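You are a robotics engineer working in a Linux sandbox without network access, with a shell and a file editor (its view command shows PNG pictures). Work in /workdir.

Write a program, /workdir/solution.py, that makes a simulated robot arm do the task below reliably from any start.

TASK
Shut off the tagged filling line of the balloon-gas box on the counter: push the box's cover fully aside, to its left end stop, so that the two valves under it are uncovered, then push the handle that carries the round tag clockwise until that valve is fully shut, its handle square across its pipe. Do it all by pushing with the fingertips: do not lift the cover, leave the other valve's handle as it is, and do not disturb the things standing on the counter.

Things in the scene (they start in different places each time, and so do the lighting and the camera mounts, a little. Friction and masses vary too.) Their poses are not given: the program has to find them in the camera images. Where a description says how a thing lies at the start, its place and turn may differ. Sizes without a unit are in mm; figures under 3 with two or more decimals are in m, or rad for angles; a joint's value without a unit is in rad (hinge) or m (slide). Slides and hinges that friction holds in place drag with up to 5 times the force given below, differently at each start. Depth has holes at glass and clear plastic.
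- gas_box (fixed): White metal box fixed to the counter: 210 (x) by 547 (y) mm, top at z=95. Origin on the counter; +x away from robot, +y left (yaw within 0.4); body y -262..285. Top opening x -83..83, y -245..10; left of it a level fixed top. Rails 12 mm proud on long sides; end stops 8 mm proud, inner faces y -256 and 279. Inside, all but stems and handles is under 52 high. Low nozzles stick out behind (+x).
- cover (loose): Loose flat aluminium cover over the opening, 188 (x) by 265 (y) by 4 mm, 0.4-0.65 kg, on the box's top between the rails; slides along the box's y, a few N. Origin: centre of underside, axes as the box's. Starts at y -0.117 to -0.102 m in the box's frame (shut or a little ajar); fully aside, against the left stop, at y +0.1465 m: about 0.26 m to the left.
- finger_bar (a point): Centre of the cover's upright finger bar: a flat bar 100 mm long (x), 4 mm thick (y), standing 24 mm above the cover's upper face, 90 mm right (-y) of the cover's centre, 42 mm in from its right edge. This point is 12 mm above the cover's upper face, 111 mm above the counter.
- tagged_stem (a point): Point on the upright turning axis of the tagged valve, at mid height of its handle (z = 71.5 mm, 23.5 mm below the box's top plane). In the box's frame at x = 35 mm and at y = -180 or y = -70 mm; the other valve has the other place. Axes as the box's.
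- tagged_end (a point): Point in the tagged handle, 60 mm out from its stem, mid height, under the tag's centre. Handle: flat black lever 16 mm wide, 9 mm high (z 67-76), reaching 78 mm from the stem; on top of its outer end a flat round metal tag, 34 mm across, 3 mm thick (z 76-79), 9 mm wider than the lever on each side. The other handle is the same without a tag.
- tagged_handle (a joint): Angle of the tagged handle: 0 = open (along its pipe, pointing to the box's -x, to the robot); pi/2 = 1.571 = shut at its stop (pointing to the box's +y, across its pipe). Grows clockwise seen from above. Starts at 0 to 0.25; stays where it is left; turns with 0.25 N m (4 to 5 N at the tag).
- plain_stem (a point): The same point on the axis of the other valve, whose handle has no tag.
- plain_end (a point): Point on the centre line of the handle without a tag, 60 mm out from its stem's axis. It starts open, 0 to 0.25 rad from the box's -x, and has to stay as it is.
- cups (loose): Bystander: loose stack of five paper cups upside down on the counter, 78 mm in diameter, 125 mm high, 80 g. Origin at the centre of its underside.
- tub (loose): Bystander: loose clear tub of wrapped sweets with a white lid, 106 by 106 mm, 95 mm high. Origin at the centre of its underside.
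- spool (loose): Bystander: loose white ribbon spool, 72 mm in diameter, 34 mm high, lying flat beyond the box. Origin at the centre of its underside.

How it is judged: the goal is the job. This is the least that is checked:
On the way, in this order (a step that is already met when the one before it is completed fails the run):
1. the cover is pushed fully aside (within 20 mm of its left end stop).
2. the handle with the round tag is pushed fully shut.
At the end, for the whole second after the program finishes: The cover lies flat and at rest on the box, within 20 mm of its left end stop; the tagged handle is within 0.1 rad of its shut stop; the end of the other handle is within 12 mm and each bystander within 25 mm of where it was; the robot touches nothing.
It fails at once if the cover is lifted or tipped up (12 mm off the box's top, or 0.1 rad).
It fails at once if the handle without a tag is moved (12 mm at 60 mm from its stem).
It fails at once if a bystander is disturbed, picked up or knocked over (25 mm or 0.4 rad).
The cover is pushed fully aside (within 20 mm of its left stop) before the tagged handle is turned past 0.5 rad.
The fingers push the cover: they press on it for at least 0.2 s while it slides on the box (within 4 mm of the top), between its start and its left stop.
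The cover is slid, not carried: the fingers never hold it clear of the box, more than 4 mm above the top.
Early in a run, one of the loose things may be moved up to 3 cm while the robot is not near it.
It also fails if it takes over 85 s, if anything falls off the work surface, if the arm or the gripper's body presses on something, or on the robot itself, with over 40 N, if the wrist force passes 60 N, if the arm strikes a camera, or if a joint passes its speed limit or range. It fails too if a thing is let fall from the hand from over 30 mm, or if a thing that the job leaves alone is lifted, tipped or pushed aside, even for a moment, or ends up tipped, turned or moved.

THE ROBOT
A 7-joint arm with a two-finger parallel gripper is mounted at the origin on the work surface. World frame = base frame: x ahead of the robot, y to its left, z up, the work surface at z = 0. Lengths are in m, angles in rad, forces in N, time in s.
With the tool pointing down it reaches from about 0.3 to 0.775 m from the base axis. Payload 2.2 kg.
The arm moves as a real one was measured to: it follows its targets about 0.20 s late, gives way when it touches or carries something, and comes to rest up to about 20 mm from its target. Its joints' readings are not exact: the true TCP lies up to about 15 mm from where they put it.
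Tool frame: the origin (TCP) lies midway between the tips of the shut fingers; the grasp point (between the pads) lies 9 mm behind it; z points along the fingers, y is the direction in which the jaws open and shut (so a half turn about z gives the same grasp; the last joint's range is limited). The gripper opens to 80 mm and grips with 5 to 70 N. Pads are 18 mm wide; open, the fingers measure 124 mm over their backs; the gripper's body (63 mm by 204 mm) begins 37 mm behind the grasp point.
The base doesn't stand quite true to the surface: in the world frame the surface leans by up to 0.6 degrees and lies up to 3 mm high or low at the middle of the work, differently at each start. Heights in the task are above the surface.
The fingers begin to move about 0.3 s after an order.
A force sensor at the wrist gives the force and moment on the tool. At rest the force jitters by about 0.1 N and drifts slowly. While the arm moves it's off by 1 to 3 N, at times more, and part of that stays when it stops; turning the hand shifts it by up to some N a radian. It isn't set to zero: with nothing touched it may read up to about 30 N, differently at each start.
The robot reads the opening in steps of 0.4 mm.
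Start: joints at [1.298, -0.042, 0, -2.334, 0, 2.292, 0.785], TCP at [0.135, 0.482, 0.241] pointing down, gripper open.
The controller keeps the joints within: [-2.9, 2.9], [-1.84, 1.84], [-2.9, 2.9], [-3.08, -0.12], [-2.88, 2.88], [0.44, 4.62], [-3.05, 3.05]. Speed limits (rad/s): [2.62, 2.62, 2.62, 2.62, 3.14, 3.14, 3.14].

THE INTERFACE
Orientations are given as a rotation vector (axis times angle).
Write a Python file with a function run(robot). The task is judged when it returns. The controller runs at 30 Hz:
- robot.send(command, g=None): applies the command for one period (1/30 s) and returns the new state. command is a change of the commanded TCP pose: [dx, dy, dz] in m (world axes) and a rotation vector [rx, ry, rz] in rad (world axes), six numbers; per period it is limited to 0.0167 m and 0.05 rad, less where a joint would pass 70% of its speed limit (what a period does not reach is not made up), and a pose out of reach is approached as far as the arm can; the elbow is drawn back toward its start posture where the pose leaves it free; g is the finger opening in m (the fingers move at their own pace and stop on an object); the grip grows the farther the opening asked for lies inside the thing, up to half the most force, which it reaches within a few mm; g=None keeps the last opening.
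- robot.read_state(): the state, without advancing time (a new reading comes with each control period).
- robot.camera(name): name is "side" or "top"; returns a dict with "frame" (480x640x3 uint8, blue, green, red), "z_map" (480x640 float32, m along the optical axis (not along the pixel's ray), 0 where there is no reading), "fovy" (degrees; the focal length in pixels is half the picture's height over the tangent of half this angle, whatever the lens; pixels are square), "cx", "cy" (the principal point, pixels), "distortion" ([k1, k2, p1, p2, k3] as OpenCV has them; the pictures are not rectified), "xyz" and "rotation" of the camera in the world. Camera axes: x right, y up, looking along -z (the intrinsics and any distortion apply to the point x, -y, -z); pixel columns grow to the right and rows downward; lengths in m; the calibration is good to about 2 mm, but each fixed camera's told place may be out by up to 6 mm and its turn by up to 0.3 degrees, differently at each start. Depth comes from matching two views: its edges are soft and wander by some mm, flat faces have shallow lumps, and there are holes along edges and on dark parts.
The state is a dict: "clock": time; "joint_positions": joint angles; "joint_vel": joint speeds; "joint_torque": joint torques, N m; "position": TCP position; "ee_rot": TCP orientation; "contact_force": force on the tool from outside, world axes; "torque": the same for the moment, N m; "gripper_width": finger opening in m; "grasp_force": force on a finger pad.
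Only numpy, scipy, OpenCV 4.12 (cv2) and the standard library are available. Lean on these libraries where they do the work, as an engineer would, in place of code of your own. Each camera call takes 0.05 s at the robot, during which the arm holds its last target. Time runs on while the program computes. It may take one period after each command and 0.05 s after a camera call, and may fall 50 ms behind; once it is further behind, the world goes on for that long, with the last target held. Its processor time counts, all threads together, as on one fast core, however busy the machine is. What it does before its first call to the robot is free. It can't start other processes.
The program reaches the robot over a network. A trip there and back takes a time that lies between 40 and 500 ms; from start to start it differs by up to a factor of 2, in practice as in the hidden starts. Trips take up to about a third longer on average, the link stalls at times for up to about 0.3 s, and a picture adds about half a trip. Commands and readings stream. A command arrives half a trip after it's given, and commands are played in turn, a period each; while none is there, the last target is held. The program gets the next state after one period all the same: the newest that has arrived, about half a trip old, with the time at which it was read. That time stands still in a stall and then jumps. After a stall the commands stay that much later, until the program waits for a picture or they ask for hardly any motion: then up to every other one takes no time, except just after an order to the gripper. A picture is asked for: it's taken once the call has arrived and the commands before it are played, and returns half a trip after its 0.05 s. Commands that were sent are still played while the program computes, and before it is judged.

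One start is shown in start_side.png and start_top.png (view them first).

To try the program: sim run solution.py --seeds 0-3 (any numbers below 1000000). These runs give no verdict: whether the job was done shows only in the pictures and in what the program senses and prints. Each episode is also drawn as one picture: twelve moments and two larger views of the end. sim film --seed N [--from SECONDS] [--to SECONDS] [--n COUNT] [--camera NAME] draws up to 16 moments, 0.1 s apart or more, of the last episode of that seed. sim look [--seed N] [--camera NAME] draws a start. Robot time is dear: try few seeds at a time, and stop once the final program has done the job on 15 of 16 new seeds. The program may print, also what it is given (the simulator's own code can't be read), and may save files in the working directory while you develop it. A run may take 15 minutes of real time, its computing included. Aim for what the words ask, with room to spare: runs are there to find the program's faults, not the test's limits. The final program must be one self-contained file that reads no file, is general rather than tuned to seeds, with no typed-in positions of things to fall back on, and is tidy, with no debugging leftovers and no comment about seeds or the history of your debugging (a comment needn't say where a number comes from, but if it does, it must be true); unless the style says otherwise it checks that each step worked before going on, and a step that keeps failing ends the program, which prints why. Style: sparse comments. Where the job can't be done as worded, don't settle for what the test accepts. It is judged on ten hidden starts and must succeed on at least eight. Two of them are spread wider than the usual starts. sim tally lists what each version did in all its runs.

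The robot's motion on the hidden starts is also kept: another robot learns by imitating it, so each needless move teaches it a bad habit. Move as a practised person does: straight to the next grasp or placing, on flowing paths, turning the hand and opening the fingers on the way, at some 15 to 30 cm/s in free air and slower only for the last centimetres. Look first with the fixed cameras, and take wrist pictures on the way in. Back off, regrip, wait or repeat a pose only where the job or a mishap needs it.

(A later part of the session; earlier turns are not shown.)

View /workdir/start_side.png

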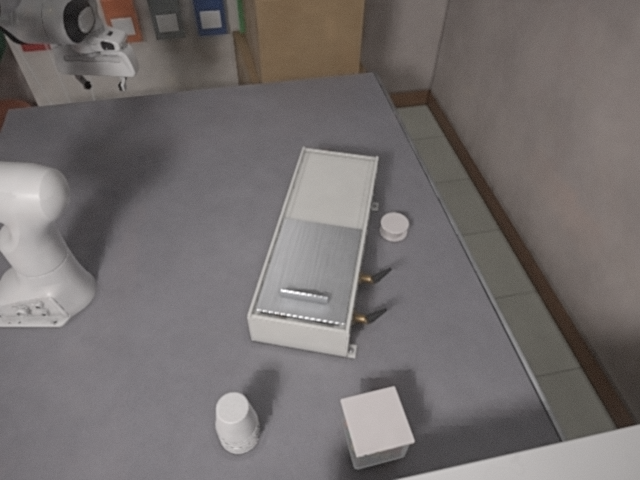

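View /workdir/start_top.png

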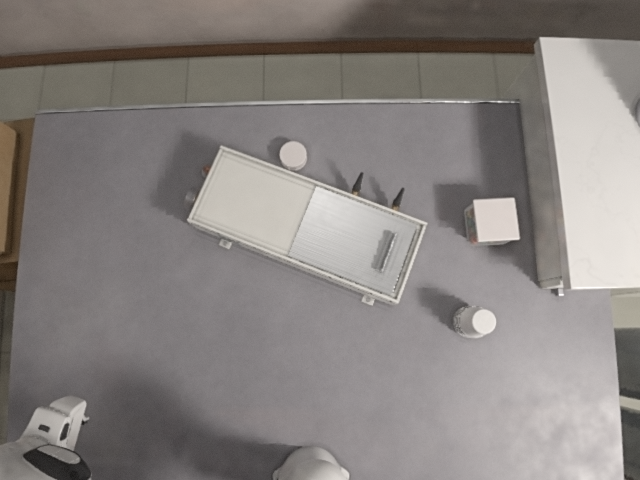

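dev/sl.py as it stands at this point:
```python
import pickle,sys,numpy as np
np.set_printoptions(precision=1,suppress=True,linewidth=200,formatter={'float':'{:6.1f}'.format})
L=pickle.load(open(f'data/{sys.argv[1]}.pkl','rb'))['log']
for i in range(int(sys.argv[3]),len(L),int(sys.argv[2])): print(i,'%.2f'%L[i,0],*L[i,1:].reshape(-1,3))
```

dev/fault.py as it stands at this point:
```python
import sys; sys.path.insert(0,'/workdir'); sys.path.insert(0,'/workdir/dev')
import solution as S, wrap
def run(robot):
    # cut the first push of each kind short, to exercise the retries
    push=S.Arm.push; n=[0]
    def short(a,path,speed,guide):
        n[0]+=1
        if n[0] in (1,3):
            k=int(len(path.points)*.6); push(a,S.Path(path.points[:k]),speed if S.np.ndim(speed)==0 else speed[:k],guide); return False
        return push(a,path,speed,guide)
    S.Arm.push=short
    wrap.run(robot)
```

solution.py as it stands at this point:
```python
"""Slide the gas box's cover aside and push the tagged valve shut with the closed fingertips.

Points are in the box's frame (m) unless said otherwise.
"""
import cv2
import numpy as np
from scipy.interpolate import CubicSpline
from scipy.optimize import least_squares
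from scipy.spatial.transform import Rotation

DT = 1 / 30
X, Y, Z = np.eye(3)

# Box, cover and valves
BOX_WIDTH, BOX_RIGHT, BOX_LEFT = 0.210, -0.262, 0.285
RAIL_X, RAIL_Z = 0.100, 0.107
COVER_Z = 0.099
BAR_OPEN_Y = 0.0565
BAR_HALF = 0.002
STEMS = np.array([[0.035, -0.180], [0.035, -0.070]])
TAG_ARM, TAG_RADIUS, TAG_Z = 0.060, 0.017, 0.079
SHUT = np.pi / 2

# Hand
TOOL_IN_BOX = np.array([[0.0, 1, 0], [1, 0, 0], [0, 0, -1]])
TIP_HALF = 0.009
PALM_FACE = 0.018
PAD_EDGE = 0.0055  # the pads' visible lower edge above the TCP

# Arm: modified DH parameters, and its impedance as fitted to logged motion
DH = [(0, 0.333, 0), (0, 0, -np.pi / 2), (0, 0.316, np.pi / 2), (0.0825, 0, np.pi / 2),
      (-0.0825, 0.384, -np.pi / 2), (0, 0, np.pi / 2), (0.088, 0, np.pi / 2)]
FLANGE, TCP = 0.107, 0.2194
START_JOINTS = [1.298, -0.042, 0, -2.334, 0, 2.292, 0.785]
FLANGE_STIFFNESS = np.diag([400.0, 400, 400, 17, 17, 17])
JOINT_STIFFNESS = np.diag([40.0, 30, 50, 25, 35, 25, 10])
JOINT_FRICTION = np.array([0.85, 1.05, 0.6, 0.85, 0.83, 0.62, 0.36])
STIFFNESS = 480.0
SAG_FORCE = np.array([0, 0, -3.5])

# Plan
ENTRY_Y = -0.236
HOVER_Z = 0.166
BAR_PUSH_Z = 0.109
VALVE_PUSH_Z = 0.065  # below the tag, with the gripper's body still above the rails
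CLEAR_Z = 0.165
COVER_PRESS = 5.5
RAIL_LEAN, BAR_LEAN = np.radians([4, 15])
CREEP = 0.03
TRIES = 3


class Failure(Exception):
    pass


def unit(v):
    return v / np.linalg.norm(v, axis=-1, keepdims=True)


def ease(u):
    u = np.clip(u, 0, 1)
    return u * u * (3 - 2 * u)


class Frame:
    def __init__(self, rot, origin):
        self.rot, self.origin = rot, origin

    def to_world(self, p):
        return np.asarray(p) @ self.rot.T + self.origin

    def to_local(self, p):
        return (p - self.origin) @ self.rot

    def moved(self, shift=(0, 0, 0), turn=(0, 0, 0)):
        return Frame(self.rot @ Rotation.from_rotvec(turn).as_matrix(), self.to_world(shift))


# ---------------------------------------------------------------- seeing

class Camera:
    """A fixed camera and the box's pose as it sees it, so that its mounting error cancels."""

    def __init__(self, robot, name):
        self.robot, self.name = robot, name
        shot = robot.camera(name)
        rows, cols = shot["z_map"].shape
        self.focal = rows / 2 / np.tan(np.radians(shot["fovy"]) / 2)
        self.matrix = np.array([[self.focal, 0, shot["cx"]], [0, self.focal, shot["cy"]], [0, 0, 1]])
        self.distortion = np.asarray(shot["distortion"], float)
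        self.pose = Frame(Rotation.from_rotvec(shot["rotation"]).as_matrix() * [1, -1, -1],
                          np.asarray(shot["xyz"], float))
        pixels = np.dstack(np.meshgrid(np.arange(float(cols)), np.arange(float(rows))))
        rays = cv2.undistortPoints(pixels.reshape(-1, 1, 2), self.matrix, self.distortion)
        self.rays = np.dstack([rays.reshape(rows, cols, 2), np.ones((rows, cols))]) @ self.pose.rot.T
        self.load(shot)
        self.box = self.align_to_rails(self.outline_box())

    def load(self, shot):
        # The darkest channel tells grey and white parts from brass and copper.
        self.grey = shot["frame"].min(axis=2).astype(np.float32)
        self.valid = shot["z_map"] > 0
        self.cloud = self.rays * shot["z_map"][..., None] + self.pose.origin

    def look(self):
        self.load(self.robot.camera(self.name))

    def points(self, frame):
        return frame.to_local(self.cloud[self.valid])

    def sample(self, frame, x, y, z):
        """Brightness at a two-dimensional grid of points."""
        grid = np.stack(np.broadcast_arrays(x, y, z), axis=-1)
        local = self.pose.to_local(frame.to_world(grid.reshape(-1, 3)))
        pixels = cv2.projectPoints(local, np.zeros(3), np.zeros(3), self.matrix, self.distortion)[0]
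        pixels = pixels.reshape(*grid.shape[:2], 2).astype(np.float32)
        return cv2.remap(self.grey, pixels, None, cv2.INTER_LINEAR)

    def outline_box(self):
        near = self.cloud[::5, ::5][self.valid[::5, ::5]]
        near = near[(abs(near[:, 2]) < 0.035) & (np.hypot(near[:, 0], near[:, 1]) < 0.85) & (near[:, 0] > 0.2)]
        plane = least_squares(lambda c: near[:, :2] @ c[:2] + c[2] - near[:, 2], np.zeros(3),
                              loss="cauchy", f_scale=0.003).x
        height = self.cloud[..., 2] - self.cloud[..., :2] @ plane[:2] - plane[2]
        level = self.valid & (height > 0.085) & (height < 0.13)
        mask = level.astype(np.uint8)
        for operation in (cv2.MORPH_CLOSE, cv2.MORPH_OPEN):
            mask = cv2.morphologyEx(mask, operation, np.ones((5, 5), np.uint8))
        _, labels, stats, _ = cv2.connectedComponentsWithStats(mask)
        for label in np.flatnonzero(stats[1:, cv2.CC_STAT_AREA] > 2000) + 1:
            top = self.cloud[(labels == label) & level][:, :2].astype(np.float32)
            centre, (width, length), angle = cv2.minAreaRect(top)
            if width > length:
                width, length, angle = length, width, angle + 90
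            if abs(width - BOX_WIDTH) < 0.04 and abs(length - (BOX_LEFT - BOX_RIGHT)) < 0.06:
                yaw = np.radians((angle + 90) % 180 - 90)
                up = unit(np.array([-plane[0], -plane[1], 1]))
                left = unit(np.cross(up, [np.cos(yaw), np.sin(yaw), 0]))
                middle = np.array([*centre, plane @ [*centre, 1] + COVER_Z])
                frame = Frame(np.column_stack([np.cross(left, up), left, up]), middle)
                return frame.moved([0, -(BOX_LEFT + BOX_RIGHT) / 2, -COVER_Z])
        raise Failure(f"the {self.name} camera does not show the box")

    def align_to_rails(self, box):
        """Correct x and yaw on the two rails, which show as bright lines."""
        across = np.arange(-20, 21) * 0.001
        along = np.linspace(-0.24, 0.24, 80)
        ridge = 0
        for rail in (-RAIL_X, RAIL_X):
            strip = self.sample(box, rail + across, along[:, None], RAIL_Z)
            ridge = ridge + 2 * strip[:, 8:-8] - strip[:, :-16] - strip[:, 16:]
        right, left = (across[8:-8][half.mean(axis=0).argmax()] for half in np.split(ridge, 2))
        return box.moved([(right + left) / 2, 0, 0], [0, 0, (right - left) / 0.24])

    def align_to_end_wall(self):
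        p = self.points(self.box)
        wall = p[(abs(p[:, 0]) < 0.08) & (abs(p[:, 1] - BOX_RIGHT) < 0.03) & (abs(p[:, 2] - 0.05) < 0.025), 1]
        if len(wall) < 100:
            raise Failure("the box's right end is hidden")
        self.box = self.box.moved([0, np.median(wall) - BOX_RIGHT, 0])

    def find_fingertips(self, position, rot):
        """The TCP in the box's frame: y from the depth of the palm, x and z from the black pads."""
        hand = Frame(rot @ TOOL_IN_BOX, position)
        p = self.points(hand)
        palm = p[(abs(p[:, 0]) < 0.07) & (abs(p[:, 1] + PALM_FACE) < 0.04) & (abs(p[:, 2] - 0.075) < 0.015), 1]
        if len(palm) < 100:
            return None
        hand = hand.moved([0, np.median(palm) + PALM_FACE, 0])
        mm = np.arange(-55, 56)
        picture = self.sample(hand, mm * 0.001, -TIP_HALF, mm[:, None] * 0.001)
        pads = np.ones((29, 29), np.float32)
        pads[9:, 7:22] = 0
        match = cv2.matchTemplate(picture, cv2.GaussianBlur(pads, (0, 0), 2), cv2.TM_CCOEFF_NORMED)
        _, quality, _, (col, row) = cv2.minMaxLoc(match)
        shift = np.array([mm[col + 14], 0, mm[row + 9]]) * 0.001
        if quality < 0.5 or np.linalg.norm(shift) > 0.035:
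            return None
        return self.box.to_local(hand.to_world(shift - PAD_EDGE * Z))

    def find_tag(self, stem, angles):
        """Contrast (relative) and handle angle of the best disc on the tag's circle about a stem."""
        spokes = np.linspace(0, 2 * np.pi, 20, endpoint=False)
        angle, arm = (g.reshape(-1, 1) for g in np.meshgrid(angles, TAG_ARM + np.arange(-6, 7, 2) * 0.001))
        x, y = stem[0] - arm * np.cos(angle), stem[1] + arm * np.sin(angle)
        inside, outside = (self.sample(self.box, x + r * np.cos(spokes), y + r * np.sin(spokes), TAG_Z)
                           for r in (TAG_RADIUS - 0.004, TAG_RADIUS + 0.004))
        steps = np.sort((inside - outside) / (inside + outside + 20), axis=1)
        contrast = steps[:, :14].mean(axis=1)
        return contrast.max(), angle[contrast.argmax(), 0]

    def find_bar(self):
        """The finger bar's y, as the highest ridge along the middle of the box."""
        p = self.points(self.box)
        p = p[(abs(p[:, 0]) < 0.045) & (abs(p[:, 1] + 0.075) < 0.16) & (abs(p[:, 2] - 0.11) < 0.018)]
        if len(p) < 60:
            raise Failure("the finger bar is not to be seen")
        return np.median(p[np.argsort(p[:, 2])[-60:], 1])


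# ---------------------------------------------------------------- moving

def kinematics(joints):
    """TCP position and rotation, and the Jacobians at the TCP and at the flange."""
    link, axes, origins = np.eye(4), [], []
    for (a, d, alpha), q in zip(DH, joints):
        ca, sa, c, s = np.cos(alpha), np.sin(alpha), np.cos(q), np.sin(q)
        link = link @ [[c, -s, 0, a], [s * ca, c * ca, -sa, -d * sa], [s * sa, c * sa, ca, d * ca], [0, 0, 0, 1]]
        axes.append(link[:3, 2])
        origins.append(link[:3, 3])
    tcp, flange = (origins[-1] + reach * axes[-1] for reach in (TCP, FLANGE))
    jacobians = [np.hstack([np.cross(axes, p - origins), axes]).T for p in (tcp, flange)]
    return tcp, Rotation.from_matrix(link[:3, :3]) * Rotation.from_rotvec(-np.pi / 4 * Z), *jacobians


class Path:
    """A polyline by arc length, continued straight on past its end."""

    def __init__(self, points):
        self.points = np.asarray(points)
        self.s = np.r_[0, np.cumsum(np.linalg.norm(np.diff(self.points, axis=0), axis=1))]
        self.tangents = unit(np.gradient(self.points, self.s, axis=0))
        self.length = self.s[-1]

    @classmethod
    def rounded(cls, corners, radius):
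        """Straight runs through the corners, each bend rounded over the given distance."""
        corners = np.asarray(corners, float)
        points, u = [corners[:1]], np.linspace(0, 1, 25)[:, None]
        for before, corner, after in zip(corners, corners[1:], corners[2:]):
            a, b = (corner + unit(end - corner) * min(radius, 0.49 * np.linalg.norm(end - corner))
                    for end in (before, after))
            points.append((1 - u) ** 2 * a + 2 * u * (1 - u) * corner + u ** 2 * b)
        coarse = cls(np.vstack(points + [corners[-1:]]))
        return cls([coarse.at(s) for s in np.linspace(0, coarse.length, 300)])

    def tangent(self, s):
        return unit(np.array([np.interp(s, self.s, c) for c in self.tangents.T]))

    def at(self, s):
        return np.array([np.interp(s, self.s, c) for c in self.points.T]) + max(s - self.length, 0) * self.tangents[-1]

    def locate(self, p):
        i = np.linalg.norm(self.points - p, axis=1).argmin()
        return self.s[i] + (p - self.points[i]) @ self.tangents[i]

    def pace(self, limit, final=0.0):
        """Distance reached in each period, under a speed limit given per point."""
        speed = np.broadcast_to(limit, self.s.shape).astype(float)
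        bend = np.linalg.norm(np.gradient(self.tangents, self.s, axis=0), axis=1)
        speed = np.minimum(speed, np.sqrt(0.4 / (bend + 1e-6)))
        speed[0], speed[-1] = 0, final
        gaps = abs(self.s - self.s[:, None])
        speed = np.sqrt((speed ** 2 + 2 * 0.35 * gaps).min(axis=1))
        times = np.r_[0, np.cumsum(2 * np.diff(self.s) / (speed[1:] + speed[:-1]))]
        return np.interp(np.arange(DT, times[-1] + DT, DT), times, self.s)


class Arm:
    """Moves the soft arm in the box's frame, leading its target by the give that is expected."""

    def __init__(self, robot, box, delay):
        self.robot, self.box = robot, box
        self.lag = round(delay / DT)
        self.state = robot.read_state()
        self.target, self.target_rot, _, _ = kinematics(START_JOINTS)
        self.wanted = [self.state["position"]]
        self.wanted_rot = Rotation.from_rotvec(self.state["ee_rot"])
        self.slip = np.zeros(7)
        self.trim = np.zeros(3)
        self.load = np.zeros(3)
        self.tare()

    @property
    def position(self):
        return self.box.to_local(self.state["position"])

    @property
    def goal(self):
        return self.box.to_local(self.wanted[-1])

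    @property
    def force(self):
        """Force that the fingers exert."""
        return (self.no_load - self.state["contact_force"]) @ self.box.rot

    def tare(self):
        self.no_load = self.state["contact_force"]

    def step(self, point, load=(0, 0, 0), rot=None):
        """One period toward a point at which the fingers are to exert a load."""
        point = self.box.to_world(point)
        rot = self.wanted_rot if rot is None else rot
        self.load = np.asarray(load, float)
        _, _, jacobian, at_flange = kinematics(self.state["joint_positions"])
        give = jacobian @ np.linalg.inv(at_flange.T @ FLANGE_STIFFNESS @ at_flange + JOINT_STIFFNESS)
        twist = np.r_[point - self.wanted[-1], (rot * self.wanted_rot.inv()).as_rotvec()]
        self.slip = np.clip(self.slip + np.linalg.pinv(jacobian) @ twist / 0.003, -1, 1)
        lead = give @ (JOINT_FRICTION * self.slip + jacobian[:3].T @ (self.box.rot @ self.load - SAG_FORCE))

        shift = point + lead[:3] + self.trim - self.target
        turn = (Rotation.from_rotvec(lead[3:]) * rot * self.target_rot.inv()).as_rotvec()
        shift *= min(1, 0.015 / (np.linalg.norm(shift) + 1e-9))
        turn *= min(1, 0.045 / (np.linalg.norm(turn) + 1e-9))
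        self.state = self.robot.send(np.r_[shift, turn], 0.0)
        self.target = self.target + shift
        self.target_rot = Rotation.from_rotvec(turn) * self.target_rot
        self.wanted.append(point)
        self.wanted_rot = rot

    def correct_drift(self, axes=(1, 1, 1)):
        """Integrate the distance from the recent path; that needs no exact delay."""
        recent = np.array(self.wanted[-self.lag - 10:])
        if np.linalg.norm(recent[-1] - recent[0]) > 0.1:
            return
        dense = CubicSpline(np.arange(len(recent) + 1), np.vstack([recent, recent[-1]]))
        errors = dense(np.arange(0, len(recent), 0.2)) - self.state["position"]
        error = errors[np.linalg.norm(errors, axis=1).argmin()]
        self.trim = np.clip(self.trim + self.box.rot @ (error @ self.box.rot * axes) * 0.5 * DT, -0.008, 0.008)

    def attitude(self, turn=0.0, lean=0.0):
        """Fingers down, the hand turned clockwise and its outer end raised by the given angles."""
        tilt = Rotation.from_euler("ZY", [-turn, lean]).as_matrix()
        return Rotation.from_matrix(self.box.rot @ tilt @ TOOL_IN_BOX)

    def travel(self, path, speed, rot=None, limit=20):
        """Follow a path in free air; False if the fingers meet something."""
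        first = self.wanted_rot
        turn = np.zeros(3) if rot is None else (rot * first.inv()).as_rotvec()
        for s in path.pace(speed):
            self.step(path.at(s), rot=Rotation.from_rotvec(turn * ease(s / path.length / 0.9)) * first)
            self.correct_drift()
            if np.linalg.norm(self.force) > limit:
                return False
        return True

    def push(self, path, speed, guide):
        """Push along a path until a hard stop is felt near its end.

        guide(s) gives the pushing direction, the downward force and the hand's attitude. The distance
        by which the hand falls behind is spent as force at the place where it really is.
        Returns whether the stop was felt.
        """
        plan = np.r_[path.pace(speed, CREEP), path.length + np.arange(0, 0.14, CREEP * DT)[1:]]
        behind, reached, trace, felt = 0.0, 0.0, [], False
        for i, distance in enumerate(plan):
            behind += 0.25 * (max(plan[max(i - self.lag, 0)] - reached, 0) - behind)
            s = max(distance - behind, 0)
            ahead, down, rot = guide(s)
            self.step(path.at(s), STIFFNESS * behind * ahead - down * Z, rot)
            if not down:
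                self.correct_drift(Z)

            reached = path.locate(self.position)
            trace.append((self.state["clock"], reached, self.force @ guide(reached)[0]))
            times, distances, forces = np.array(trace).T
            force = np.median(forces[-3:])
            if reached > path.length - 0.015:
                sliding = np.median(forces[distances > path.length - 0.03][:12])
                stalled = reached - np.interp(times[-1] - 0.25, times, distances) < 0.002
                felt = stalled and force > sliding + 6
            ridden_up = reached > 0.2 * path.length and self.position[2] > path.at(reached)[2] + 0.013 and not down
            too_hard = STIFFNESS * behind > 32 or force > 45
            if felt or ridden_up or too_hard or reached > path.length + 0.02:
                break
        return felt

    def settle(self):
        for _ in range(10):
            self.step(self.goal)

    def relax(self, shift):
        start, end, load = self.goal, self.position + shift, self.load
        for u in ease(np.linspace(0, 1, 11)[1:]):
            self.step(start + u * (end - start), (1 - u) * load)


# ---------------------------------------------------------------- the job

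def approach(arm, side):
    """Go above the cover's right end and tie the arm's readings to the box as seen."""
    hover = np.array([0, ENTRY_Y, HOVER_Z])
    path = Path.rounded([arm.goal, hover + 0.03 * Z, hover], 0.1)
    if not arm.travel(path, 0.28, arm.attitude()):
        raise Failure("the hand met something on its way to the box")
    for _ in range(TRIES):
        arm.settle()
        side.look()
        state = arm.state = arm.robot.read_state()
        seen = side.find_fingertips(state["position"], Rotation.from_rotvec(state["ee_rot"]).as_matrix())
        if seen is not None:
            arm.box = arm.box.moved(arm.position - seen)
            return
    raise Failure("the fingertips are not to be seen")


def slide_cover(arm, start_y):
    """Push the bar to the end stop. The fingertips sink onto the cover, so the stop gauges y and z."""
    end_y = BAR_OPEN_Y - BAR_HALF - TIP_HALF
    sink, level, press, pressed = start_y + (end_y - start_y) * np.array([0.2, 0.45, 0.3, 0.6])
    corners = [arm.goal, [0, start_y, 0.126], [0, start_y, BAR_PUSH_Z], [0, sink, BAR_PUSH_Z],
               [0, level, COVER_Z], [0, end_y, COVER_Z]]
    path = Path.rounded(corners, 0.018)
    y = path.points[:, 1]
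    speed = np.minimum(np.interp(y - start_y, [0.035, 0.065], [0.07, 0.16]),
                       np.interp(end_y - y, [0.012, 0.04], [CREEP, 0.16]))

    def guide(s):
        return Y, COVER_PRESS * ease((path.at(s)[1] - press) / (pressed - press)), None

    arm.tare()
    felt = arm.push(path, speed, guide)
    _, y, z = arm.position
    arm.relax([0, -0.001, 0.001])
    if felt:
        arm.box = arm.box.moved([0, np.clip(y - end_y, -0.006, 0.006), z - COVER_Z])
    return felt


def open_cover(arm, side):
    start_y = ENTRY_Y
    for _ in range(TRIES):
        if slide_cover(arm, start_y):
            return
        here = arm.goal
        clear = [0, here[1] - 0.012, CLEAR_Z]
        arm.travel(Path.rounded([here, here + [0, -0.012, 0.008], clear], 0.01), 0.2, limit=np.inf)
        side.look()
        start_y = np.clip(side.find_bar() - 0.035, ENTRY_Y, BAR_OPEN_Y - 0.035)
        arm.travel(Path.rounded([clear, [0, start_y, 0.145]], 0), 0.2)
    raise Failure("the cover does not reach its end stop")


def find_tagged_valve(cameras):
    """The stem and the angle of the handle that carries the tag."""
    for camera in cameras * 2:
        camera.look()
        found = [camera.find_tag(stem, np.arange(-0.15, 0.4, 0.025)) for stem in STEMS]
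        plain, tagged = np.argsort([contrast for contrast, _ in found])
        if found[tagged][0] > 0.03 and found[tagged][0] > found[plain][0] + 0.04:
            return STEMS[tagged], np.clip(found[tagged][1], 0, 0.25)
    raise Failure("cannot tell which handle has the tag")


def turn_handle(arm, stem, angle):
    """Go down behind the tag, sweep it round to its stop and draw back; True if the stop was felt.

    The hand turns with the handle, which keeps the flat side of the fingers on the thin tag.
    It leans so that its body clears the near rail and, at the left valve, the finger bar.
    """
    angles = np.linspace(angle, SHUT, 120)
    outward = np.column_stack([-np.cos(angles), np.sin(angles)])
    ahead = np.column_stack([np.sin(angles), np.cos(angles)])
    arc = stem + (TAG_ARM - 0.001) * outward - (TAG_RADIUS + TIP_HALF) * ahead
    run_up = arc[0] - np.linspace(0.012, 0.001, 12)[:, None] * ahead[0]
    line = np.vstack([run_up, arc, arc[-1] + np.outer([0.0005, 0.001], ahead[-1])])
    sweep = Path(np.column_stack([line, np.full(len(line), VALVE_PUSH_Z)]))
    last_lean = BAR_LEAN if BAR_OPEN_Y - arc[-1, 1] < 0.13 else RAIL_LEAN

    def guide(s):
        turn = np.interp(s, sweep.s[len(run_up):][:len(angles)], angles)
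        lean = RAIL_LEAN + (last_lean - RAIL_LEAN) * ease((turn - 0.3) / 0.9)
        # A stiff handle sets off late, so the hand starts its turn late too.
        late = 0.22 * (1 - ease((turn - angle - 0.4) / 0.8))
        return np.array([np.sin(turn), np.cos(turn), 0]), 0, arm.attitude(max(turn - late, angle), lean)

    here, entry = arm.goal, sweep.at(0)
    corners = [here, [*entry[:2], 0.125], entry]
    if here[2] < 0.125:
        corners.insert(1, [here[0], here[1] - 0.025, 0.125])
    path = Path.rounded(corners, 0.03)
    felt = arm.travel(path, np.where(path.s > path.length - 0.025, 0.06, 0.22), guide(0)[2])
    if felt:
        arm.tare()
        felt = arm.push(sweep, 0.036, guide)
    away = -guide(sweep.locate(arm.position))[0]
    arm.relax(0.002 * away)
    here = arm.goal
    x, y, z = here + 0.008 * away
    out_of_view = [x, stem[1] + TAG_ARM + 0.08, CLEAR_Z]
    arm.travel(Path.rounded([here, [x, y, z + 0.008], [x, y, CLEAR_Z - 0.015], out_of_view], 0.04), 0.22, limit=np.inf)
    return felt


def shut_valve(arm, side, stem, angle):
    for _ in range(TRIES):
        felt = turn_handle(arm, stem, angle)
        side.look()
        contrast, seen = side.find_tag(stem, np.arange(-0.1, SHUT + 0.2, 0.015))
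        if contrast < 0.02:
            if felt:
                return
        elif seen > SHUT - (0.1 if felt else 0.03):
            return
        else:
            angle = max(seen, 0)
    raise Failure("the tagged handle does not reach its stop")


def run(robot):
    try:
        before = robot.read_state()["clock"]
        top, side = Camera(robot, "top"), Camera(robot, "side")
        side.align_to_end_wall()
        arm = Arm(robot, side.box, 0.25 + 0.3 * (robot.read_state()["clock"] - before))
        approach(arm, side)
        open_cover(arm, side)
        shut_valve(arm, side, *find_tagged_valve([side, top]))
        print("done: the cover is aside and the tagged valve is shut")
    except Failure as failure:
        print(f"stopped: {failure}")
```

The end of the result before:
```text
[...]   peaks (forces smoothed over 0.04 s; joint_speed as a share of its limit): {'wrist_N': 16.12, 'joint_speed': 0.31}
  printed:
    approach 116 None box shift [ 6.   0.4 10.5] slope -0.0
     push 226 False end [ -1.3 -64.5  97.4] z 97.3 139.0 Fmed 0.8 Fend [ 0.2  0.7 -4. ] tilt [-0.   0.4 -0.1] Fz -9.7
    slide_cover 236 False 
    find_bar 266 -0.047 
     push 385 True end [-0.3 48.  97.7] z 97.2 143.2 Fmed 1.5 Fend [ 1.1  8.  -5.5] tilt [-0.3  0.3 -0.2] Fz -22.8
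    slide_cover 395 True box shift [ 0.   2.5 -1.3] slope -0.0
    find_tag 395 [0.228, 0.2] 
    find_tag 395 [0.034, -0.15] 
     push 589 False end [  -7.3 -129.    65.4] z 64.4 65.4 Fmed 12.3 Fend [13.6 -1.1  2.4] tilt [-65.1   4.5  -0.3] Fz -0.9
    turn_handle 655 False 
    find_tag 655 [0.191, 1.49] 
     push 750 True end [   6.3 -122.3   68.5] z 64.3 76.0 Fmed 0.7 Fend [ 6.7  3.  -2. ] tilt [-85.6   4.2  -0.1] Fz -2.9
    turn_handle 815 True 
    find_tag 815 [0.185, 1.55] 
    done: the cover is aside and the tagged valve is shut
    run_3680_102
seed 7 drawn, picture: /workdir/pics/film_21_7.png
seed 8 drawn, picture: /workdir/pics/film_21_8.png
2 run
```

```bash
cd /workdir; python3 - <<'E'
s=open('solution.py').read()
def rep(a,b):
    global s
    assert s.count(a)==1,a
    s=s.replace(a,b)
rep("def push(self, path, speed, guide):","def push(self, path, speed, guide, least_force=0.0):")
rep("force > sliding + 6","force > max(sliding + 6, least_force)")
rep("        felt = arm.push(sweep, 0.036, guide)","        # On a short sweep the handle's drag is not known, so only more than the highest drag is the stop.\n        felt = arm.push(sweep, 0.036, guide, MOST_DRAG + 2 if angle > 0.8 else 0)")
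rep("SHUT = np.pi / 2\n","SHUT = np.pi / 2\nMOST_DRAG = 5 * 0.25 / TAG_ARM\n")
rep("(0.1 if felt else 0.03)","(0.06 if felt else 0.03)")
open('solution.py','w').write(s)
w=open('dev/fault.py').read().replace("def short(a,path,speed,guide)","def short(a,path,speed,guide,*x)").replace("push(a,path,speed,guide)","push(a,path,speed,guide,*x)").replace("in (1,3)","in (2,)")
open('dev/fault.py','w').write(w)
E
sim run dev/fault.py --seeds 7; sim run dev/wrap.py --seeds 100-107
```

```text
seed 7: ran (30.04 s, 0.12 s of it while the program computed)
  peaks (forces smoothed over 0.04 s; joint_speed as a share of its limit): {'wrist_N': 31.69, 'joint_speed': 0.26}
  printed:
    approach 115 None box shift [ 8.  -4.   2.4] slope -0.0
     push 260 True end [-1.7 49.  99.2] z 98.1 133.5 Fmed 2.0 Fend [ 2.   8.5 -6.1] tilt [-0.2  0.6 -0.6] Fz -17.3
    slide_cover 270 True box shift [-0.   3.5  0.2] slope -0.0
    find_tag 270 [0.002, -0.15] 
    find_tag 270 [0.331, 0.1] 
     push 464 False end [ -8.4 -21.4  68.3] z 67.2 68.3 Fmed 17.0 Fend [14.7  9.8 -4.4] tilt [-62.9  14.4   1.2] Fz -4.4
    turn_handle 530 False 
    find_tag 530 [0.298, 1.445] 
     push 667 True end [ 13.5 -11.6  67.3] z 63.3 67.4 Fmed 11.3 Fend [23.1  3.1 -8. ] tilt [-82.6  14.3  -1.8] Fz -9.2
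    turn_handle 732 True 
    find_tag 732 [0.295, 1.565] 
    done: the cover is aside and the tagged valve is shut
    run_3229_389
seed 7 drawn, picture: /workdir/pics/film_22_7.png
1 run
seed 100: ran (21.0 s, 0.14 s of it while the program computed)
  peaks (forces smoothed over 0.04 s; joint_speed as a share of its limit): {'wrist_N': 24.75, 'joint_speed': 0.22}
  printed:
    approach 110 None box shift [ 6.1  0.9 10.5] slope 0.0
     push 243 True end [-2.  47.  97.4] z 96.0 115.8 Fmed 2.0 Fend [ 1.4  8.7 -5.9] tilt [-0.3  0.7 -0.7] Fz -14.7
    slide_cover 253 True box shift [-0.   1.5 -1.6] slope 0.0
    find_tag 253 [0.016, 0.375] 
    find_tag 253 [0.333, 0.1] 
     push 455 True end [12.3 -9.4 68.6] z 66.8 68.6 Fmed 12.3 Fend [21.3  0.1 -8. ] tilt [-89.7  15.   -0.8] Fz -9.9
    turn_handle 519 True 
    find_tag 519 [0.346, 1.55] 
    done: the cover is aside and the tagged valve is shut
    run_3656_420
seed 101: ran (22.52 s, 0.15 s of it while the program computed)
  peaks (forces smoothed over 0.04 s; joint_speed as a share of its limit): {'wrist_N': 31.3, 'joint_speed': 0.34}
  printed:
    approach 139 None box shift [ 5.  -2.1  5.5] slope 0.0
     push 279 True end [ 0.3 45.3 99.6] z 99.2 116.0 Fmed 2.6 Fend [-0.8  9.7 -5. ] tilt [-0.2  0.1 -0.3] Fz -20.4
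    slide_cover 289 True box shift [ 0.  -0.2  0.6] slope 0.0
    find_tag 289 [0.009, 0.375] 
    find_tag 289 [0.292, 0.15] 
     push 498 True end [11.9 -5.5 67.1] z 64.9 67.1 Fmed 15.3 Fend [20.4 -0.6 -5.5] tilt [-89.9  14.7  -2.7] Fz -5.6
    turn_handle 562 True 
    find_tag 562 [0.266, 1.55] 
    done: the cover is aside and the tagged valve is shut
    run_3353_223
seed 102: ran (21.71 s, 0.15 s of it while the program computed)
  peaks (forces smoothed over 0.04 s; joint_speed as a share of its limit): {'wrist_N': 22.39, 'joint_speed': 0.27}
  printed:
    approach 118 None box shift [2.  4.  8.5] slope 0.0
     push 260 True end [-2.9 48.6 97.7] z 96.6 122.3 Fmed 1.3 Fend [ 2.4  8.3 -5.7] tilt [-0.3  0.7 -0.4] Fz -5.8
    slide_cover 270 True box shift [-0.   3.1 -1.3] slope 0.0
    find_tag 270 [0.024, -0.1] 
    find_tag 270 [0.276, 0.2] 
     push 462 True end [12.3 -8.5 68.6] z 66.9 68.6 Fmed 4.6 Fend [11.2  0.4 -5.6] tilt [-89.7  14.9  -0.4] Fz -6.2
    turn_handle 526 True 
    find_tag 526 [0.236, 1.565] 
    done: the cover is aside and the tagged valve is shut
    run_3412_451
seed 103: ran (22.39 s, 0.14 s of it while the program computed)
  peaks (forces smoothed over 0.04 s; joint_speed as a share of its limit): {'wrist_N': 23.28, 'joint_speed': 0.35}
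  printed:
    approach 125 None box shift [  6.9 -14.6   8.3] slope -0.0
     push 257 True end [-3.3 45.9 91.3] z 89.6 124.7 Fmed 1.0 Fend [-0.8  6.2  1.1] tilt [-0.5  0.8 -0.2] Fz -1.0
    slide_cover 267 True box shift [ 0.   0.4 -7.7] slope -0.0
    find_tag 267 [0.048, 0.25] 
    find_tag 267 [0.355, 0.025] 
     push 473 True end [14.3 -8.9 66.9] z 66.0 66.9 Fmed 10.1 Fend [18.2  1.5 -4.2] tilt [-90.   15.1  -1.6] Fz -4.4
    turn_handle 537 True 
    find_tag 537 [0.273, 1.58] 
    done: the cover is aside and the tagged valve is shut
    run_3469_292
seed 104: ran (22.37 s, 0.08 s of it while the program computed)
  peaks (forces smoothed over 0.04 s; joint_speed as a share of its limit): {'wrist_N': 25.52, 'joint_speed': 0.29}
  printed:
    approach 121 None box shift [11.  -7.3  8.4] slope 0.0
     push 258 True end [-2.5 47.4 98.8] z 98.2 119.6 Fmed 2.0 Fend [ 2.4  8.8 -5.3] tilt [-0.2  0.7 -0.5] Fz -6.9
    slide_cover 268 True box shift [-0.   1.9 -0.2] slope 0.0
    find_tag 268 [0.25, 0.15] 
    find_tag 268 [0.04, -0.15] 
     push 485 True end [  12.8 -116.4   66.2] z 64.7 66.3 Fmed 11.8 Fend [19.4  0.8 -2.2] tilt [-90.2   4.2  -1. ] Fz -4.5
    turn_handle 549 True 
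    find_tag 549 [0.161, 1.595] 
    done: the cover is aside and the tagged valve is shut
    run_3710_306
seed 105: ran (23.53 s, 0.05 s of it while the program computed)
  peaks (forces smoothed over 0.04 s; joint_speed as a share of its limit): {'wrist_N': 34.95, 'joint_speed': 0.28}
  printed:
    approach 122 None box shift [ 6.  -0.6  4.5] slope 0.0
     push 258 True end [ -1.1  45.2 100.9] z 100.5 126.3 Fmed 1.9 Fend [ 1.3  8.4 -6.4] tilt [-0.1  0.4 -0.2] Fz -6.6
    slide_cover 268 True box shift [-0.  -0.3  1.9] slope 0.0
    find_tag 268 [0.245, -0.0] 
    find_tag 268 [0.021, -0.15] 
     push 510 True end [  11.7 -120.5   66.1] z 64.6 66.1 Fmed 16.1 Fend [21.5  4.6 -0.8] tilt [-90.    4.1  -0.7] Fz -3.5
    turn_handle 575 True 
    find_tag 575 [0.197, 1.58] 
    done: the cover is aside and the tagged valve is shut
    run_3433_126
seed 106: ran (22.16 s, 0.15 s of it while the program computed)
  peaks (forces smoothed over 0.04 s; joint_speed as a share of its limit): {'wrist_N': 31.5, 'joint_speed': 0.29}
  printed:
    approach 120 None box shift [ 3.  -3.4  9.5] slope 0.0
     push 253 True end [ -0.2  46.8 100.9] z 100.2 115.0 Fmed 2.1 Fend [ 1.   8.6 -7.1] tilt [-0.3  0.3 -0.4] Fz -7.2
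    slide_cover 263 True box shift [-0.   1.3  1.9] slope 0.0
    find_tag 263 [0.059, 0.275] 
    find_tag 263 [0.236, 0.025] 
     push 485 True end [13.6 -5.6 67.7] z 65.5 67.8 Fmed 15.7 Fend [21.2  1.6 -5.4] tilt [-89.8  14.6  -1.4] Fz -5.6
    turn_handle 549 True 
    find_tag 549 [0.294, 1.595] 
    done: the cover is aside and the tagged valve is shut
    run_3316_480
seed 107: ran (23.3 s, 0.14 s of it while the program computed)
  peaks (forces smoothed over 0.04 s; joint_speed as a share of its limit): {'wrist_N': 31.09, 'joint_speed': 0.32}
  printed:
    approach 135 None box shift [ 4.9 -9.   7.4] slope -0.0
     push 272 True end [ 1.  48.2 99.7] z 99.6 128.3 Fmed 2.2 Fend [-0.6  8.7 -5.1] tilt [-0.3 -0.  -0.4] Fz -7.6
    slide_cover 282 True box shift [0.  2.7 0.7] slope -0.0
    find_tag 282 [0.2, 0.175] 
    find_tag 282 [0.003, -0.075] 
     push 506 True end [  13.1 -119.2   66.4] z 65.3 66.4 Fmed 19.3 Fend [26.9 -0.1 -3.2] tilt [-90.1   4.3  -0.9] Fz -4.6
    turn_handle 570 True 
    find_tag 570 [0.237, 1.58] 
    done: the cover is aside and the tagged valve is shut
    run_3392_317
seed 100 drawn, picture: /workdir/pics/film_30_100.png
seed 101 drawn, picture: /workdir/pics/film_30_101.png
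seed 102 drawn, picture: /workdir/pics/film_30_102.png
seed 103 drawn, picture: /workdir/pics/film_30_103.png
seed 104 drawn, picture: /workdir/pics/film_30_104.png
seed 105 drawn, picture: /workdir/pics/film_30_105.png
seed 106 drawn, picture: /workdir/pics/film_30_106.png
seed 107 drawn, picture: /workdir/pics/film_30_107.png
8 run
```

```bash
cd /workdir; python3 dev/sl.py run_3469_292 7 115 | cut -c1-125|sed -n 1,24p
cat > dev/tp2.py <<'E'
import sys,pickle,glob,time;sys.path.insert(0,'.')
import solution as S
from solution import *
np.set_printoptions(precision=1,suppress=True,linewidth=220)
class Rb:
    def camera(s,n): return s.p
ims=[]
mt=cv2.matchTemplate;keep={}
def spy(p,t,m):
    keep['p']=p;r=mt(p,t,m);keep['r']=r;return r
cv2.matchTemplate=spy
for f in sorted(glob.glob('data/run_*')):
    d=pickle.load(open(f,'rb'));r=Rb();r.p=d['pics'][1][1]
    side=Camera(r,'side');side.align_to_end_wall();_,r.p,s,k=d['pics'][2];side.look()
    q=side.find_fingertips(s['position'],Rotation.from_rotvec(s['ee_rot']).as_matrix())
    _,qu,_,(c,w)=cv2.minMaxLoc(keep['r'])
    print(f,round(qu,2),side.box.origin*1e3,np.degrees(np.arctan2(side.box.rot[1,0],side.box.rot[0,0])).round(),(q-side.box.to_local(s['position']))*1e3,abs(s['joint_vel']).max().round(3))
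    im=cv2.cvtColor(cv2.resize(keep['p'].astype(np.uint8),None,fx=3,fy=3),cv2.COLOR_GRAY2BGR)
    cv2.drawMarker(im,((c+14)*3+1,(w+9)*3),(0,0,255),0,10);im=np.ascontiguousarray(im[::-1]);cv2.putText(im,f[9:17],(5,20),0,.6,(0,255,0));ims.append(im)
while len(ims)%5: ims.append(0*im)
cv2.imwrite('dev/a.png',np.vstack([np.hstack(ims[i:i+5]) for i in range(0,len(ims),5)]))
E
python3 dev/tp2.py
```

View /workdir/dev/a.png

```text
115 5.04 [   0.0 -236.0  166.0] [  -4.9 -222.4  192.8] [   0.0    0.0    0.0] [  -0.1   -0.4   -0.6] [  -0.4   -1.3   -0.6] [
122 5.25 [   0.0 -236.0  166.0] [  -2.8 -236.0  180.5] [   0.0    0.0    0.0] [  -1.1   -0.1    0.1] [  -0.3   -0.5   -0.6] [
129 6.08 [  -6.0 -223.4  153.4] [  -9.1 -218.9  151.1] [   0.0    0.0    0.0] [   0.2   -0.0    0.3] [  -0.2   -0.4    0.9] [
136 6.38 [  -2.8 -230.0  139.0] [  -8.7 -218.5  151.2] [   0.0    0.0    0.0] [   0.1    0.2    0.4] [  -0.1   -0.4    0.9] [
143 6.61 [  -0.3 -235.3  123.7] [  -5.5 -219.8  152.0] [   0.0    0.0    0.0] [   0.4    0.1    0.4] [  -0.1   -0.8    1.0] [
150 6.85 [   0.0 -232.1  111.4] [  -2.9 -226.3  142.9] [   0.0    0.0    0.0] [   0.5   -0.1   -0.1] [  -0.5   -0.9    0.9] [
157 7.08 [  -0.0 -216.1  109.0] [  -0.9 -232.0  126.5] [   0.0    0.0    0.0] [   0.0   -0.9    0.5] [  -0.6   -0.6    0.8] [
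164 7.28 [   0.0 -199.7  109.0] [  -0.2 -231.2  113.4] [   0.0    0.0    0.0] [  -0.3    1.2    0.8] [  -0.5   -0.5    0.8] [
171 7.53 [  -0.0 -174.9  108.0] [   1.2 -218.9  108.0] [   0.0    0.0    0.0] [   0.0    0.2    0.6] [  -0.0    0.2    0.2] [
178 7.78 [  -0.0 -138.7  103.2] [   1.4 -205.0  108.0] [   0.0    0.2   -0.3] [  -0.5    1.4    0.5] [   0.0    0.4   -0.1] [
185 8.02 [   0.0 -101.4   99.2] [   1.9 -183.8  107.7] [   0.0    0.1   -3.5] [   0.0    2.0   -0.4] [   0.0    0.4   -0.1] [
192 8.23 [   0.0  -63.8   99.0] [   3.4 -151.8  105.5] [   0.0    0.0   -5.5] [   0.3    1.7   -0.5] [   0.1    0.4   -0.1] [
199 8.45 [  -0.0  -26.5   99.0] [   2.6 -114.5   97.8] [   0.0    0.0   -5.5] [   0.1    1.5   -1.0] [   0.1    0.7    0.0] [
206 8.68 [  -0.0    8.6   99.0] [   0.4  -78.4   90.5] [   0.0    0.3   -5.5] [  -0.1    0.6    0.7] [   0.1    1.1    0.1] [
213 8.93 [   0.0   28.5   99.0] [  -0.4  -40.4   89.7] [   0.0    0.3   -5.5] [  -0.0    0.5    1.2] [   0.1    1.2    0.0] [
220 9.17 [  -0.0   37.1   99.0] [  -0.8   -1.0   89.7] [   0.0    0.1   -5.5] [  -0.6   -0.1    1.9] [   0.2    1.2    0.1] [
227 9.38 [   0.0   43.7   99.0] [  -1.5   24.6   90.3] [   0.0    0.2   -5.5] [  -0.4   -0.3    1.0] [   0.2    1.2    0.1] [
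234 9.64 [  -0.0   50.4   99.0] [  -3.0   35.8   91.1] [   0.0    0.0   -5.5] [  -0.2    0.5    1.1] [   0.1    1.0    0.0] [
241 9.84 [   0.0   56.9   99.0] [  -3.3   39.8   91.2] [   0.0    0.3   -5.5] [  -0.1    0.8    0.6] [  -0.0    1.0    0.0] [
248 10.10 [  -0.0   63.7   99.0] [  -3.3   45.8   91.2] [   0.0    0.4   -5.5] [  -0.7    4.3    1.2] [  -0.1    0.9   -0.0] 
255 10.35 [   0.0   66.4   99.0] [  -3.3   45.9   91.3] [   0.0    2.4   -5.5] [  -0.7    6.2    1.3] [  -0.4    0.8   -0.2] 
262 10.57 [  -2.1   52.5   94.6] [  -3.3   46.0   91.3] [   0.0    1.0   -1.9] [  -0.7    9.8    1.6] [  -0.6    0.8   -0.4] 
269 11.35 [  -3.3   43.3  101.2] [  -3.3   41.4   99.0] [   0.0    0.0    0.0] [   0.3   -0.4    0.5] [  -0.1    0.3   -0.1] 
276 11.59 [  -3.3   30.8  113.7] [  -3.3   41.2   99.0] [   0.0    0.0    0.0] [   0.2   -0.4    0.5] [  -0.1    0.3   -0.1] 
data/run_3229_389.pkl 0.85 [563.7 142.5   6.4] -12.0 [-8.   4.  -2.4] 0.046
data/run_3316_480.pkl 0.9 [573.2 120.9  -4.6] -2.0 [-3.   3.4 -9.5] 0.105
data/run_3353_223.pkl 0.98 [675.4  -6.   -0.3] 4.0 [-5.   2.1 -5.5] 0.061
data/run_3392_317.pkl 0.89 [581.4 -12.4  -2.5] 11.0 [-4.9  9.  -7.4] 0.072
data/run_3401_306.pkl 0.92 [525.6  87.9   1.7] -19.0 [-7.   0.4 -7.5] 0.098
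data/run_3411_113.pkl 0.88 [579.1 134.1   4.9] -19.0 [-0.   4.5 -4.5] 0.036
data/run_3412_451.pkl 0.87 [520.   93.6  -2.4] -9.0 [-2.  -4.  -8.5] 0.122
data/run_3420_183.pkl 0.85 [580.2 115.3   3.8] -10.0 [-7.   3.9 -2.4] 0.097
data/run_3420_190.pkl 0.95 [585.  218.4  -7.2] 20.0 [ -3.9   3.  -10.5] 0.046
data/run_3433_126.pkl 0.87 [598.5 120.4   2.7] -0.0 [-6.   0.6 -4.5] 0.052
data/run_3441_230.pkl 0.92 [565.5   8.2  -7.9] 3.0 [-1.9  5.9 -7.4] 0.087
data/run_3469_292.pkl 0.85 [466.6  33.9   3.7] 17.0 [-6.9 14.6 -8.3] 0.043
data/run_3495_370.pkl 0.97 [600.6  89.9   1.7] -22.0 [-7.   2.8 -7.4] 0.108
data/run_3656_420.pkl 0.93 [494.3 123.1  -3.2] -21.0 [ -6.1  -0.9 -10.5] 0.105
data/run_3680_102.pkl 0.95 [523.8 177.   -3.6] 13.0 [ -6.   -0.4 -10.5] 0.045
data/run_3710_306.pkl 0.88 [578.6 103.7  -1.6] -5.0 [-11.    7.3  -8.4] 0.08
data/run_3777_359.pkl 0.91 [546.6  83.5  -4. ] -6.0 [ -2.   13.2 -14.4] 0.107
```

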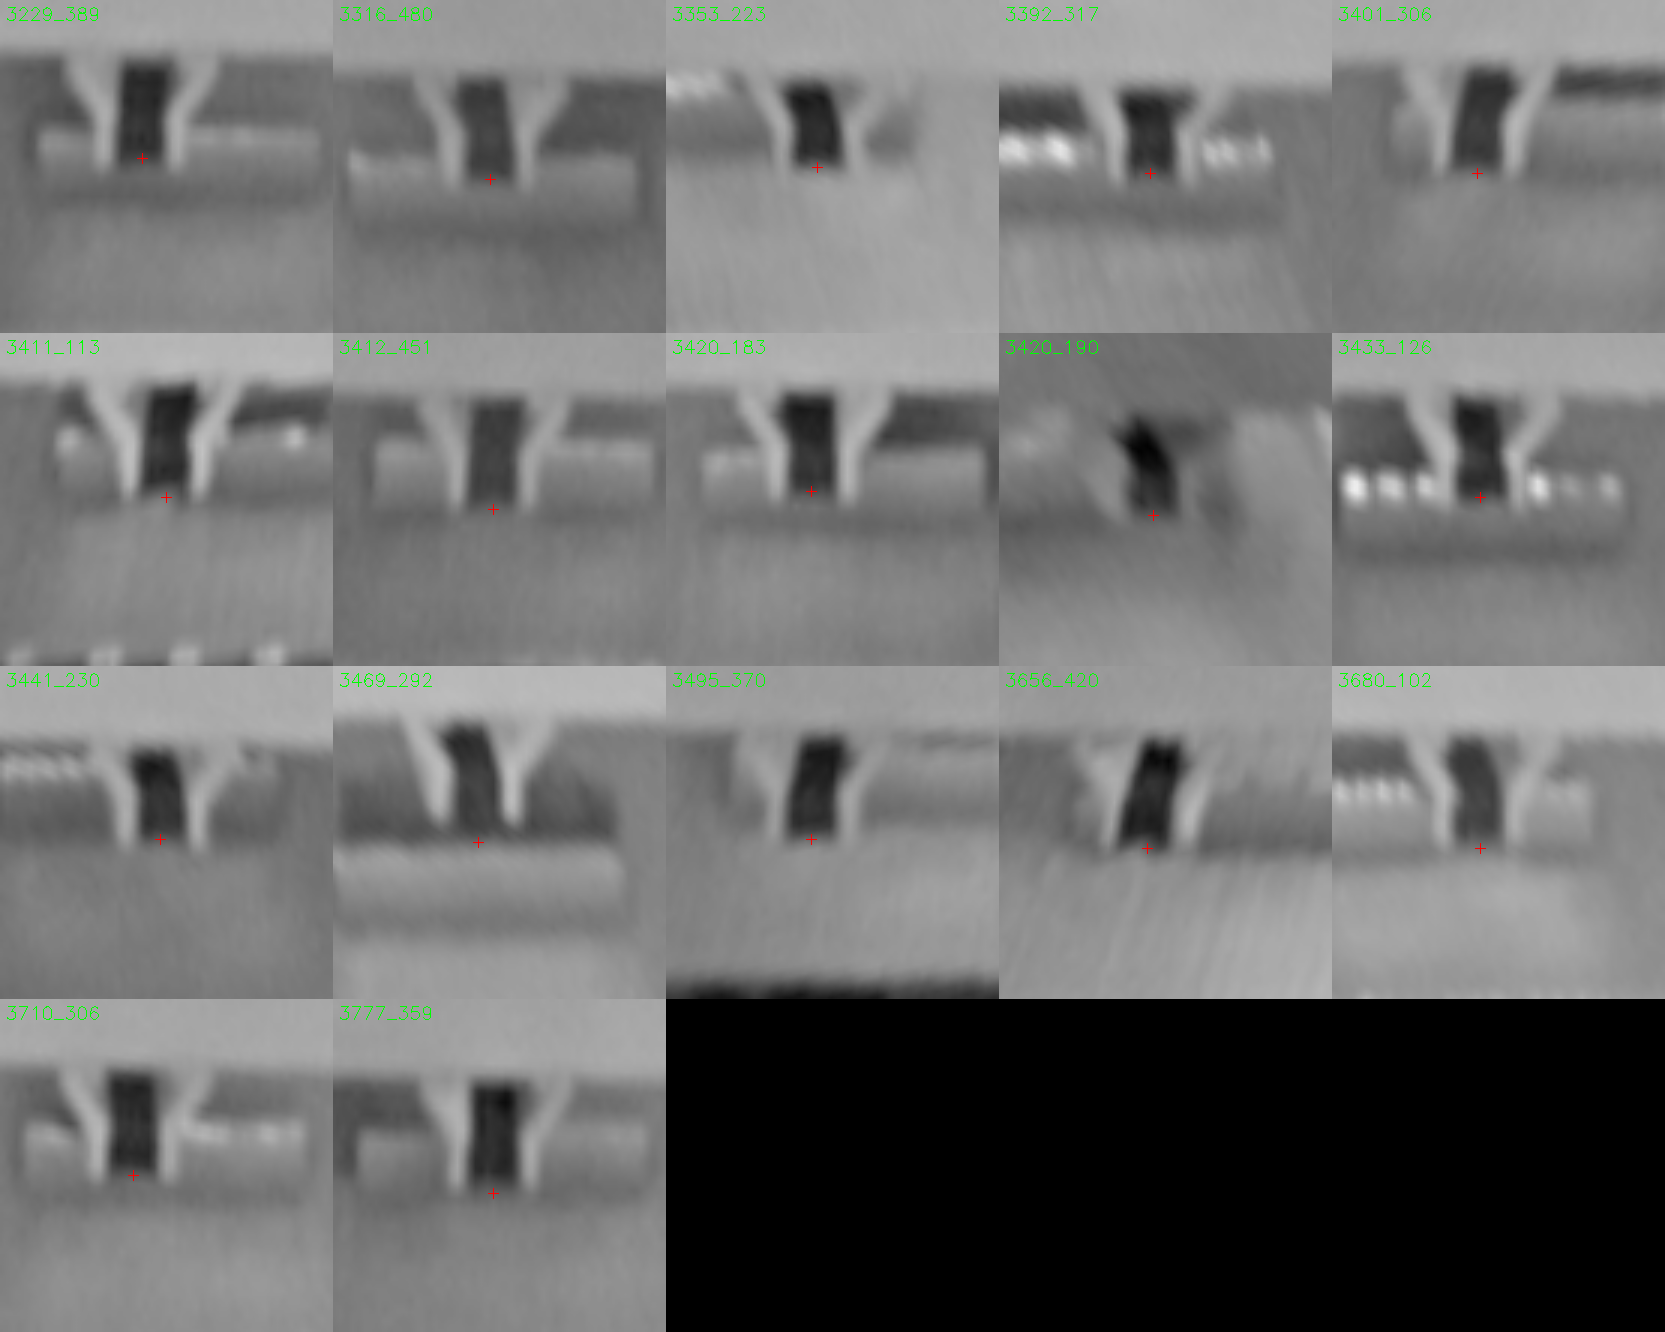

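```bash
cd /workdir; cat > dev/tp3.py <<'E'
import sys,pickle,glob;sys.path.insert(0,'.')
from solution import *
np.set_printoptions(precision=1,suppress=True,linewidth=220)
class Rb:
    def camera(s,n): return s.p
mt=cv2.matchTemplate;keep={}
def spy(p,t,m):
    keep['p']=p;return mt(p,t,m)
cv2.matchTemplate=spy
def T(bg,half,h):
    t=np.full((9+h,2*half+1),bg,np.float32);t[9:,half-14:half+15]=1;t[9:,half-7:half+8]=0;return cv2.GaussianBlur(t,(0,0),2)
V=[(1,14,20),(.7,14,20),(.5,14,20),(.6,19,20),(.6,14,14),(.7,18,16)];out=[]
for f in sorted(glob.glob('data/run_*')):
    d=pickle.load(open(f,'rb'));r=Rb();r.p=d['pics'][1][1]
    side=Camera(r,'side');side.align_to_end_wall();_,r.p,s,k=d['pics'][2];side.look()
    q=side.find_fingertips(s['position'],Rotation.from_rotvec(s['ee_rot']).as_matrix())
    off=(q-side.box.to_local(s['position']))[2]
    e=[p for p in d['pics'][3:] if side.box.to_local(p[2]['position'])[1]>.01][0]
    true=.0995-side.box.to_local(e[2]['position'])[2]
    res=[]
    for v in V:
        _,qu,_,(c,w)=cv2.minMaxLoc(mt(keep['p'],T(*v),cv2.TM_CCOEFF_NORMED));res.append((qu,c+v[1],w))
    res=np.array(res);out.append(np.r_[(off-true)*1e3+res[:,2]-res[0,2],res[:,1]-res[0,1],res[:,0]*100]);print(f[9:17],out[-1])
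out=np.array(out);print(out.mean(0),out.std(0),out.min(0),sep='\n')
E
python3 dev/tp3.py
```

```text
3229_389 [ 0.3 -0.7 -1.7 -0.7 -0.7 -0.7  0.   0.  -1.   0.  -1.  -1.  84.7 94.9 97.2 94.3 96.7 92.7]
3316_480 [ 2.1  1.1  1.1  1.1  2.1  2.1  0.   0.   0.   0.   0.   0.  89.6 96.8 96.1 94.3 97.2 94.4]
3353_223 [ 0.5  1.5  3.5  1.5  3.5  2.5  0.   0.   0.   0.   0.   0.  98.  93.6 85.  88.7 91.1 93.8]
3392_317 [ 1.4  0.4 -0.6  0.4  1.4  1.4  0.   0.   0.   0.   0.   0.  88.5 95.8 95.5 93.3 96.8 94.7]
3401_306 [-0.5  0.5  1.5  0.5  1.5  1.5  0.   0.   0.   0.   0.   0.  92.5 97.1 94.8 94.1 96.5 95.1]
3411_113 [-2.9 -0.9  0.1 -0.9  0.1 -0.9  0.   0.   0.   0.   0.   0.  88.2 96.  96.7 93.9 96.2 92.7]
3412_451 [-1.5 -0.5  0.5 -0.5  0.5 -0.5  0.   0.   0.   0.   0.   0.  87.1 95.6 96.4 93.3 96.1 92.8]
3420_183 [ 0.2 -0.8 -0.8 -0.8 -0.8  0.2  0.   0.   0.   0.   0.   0.  85.5 95.5 97.5 94.9 96.6 93.1]
3420_190 [ 3.   4.   4.   3.   5.   4.   0.   0.   0.   0.   0.   0.  95.  93.6 86.5 88.7 93.1 93.6]
3433_126 [ 1.6  1.6  0.6  1.6  0.6  1.6  0.   0.   0.   0.   0.   0.  87.4 95.5 95.7 89.7 95.8 90.5]
3441_230 [ 4.2  4.2  4.2  4.2  4.2  4.2  0.   0.   0.   0.   1.   1.  91.8 97.4 95.4 94.5 96.8 94.8]
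3469_292 [-8.3 -3.3 -0.3 -1.3 -1.3 -3.3  0.  -1.  -1.  -1.  -1.  -1.  85.3 86.3 93.2 83.7 87.6 79.4]
3495_370 [ 0.5  1.5  4.5  1.5  3.5  2.5  0.   0.   1.   0.   0.   0.  97.2 94.6 87.2 90.7 91.7 94.9]
3656_420 [-1.9 -0.9  2.1  0.1  1.1  0.1  0.   0.   1.   0.   0.   0.  93.3 92.1 87.4 87.5 91.5 91.4]
3680_102 [-1.2  0.8  2.8  1.8  1.8  0.8  0.   0.   0.   0.  -1.   0.  94.7 96.8 94.3 94.3 95.2 95.4]
3710_306 [-0.1 -0.1  0.9 -0.1  0.9 -0.1  0.   0.   0.   0.   0.   0.  88.  96.6 96.9 94.3 97.3 94.6]
3777_359 [-1.8  0.2  2.2  0.2  1.2  1.2  0.   0.   0.   0.   0.   0.  91.  96.3 95.3 94.5 96.3 95.1]
[-0.3  0.5  1.4  0.7  1.4  1.   0.  -0.1  0.  -0.1 -0.1 -0.1 90.4 95.  93.6 92.  94.9 92.9]
[2.7 1.8 1.8 1.4 1.7 1.8 0.  0.2 0.5 0.2 0.5 0.4 4.  2.6 4.1 3.2 2.7 3.6]
[-8.3 -3.3 -1.7 -1.3 -1.3 -3.3  0.  -1.  -1.  -1.  -1.  -1.  84.7 86.3 85.  83.7 87.6 79.4]
```

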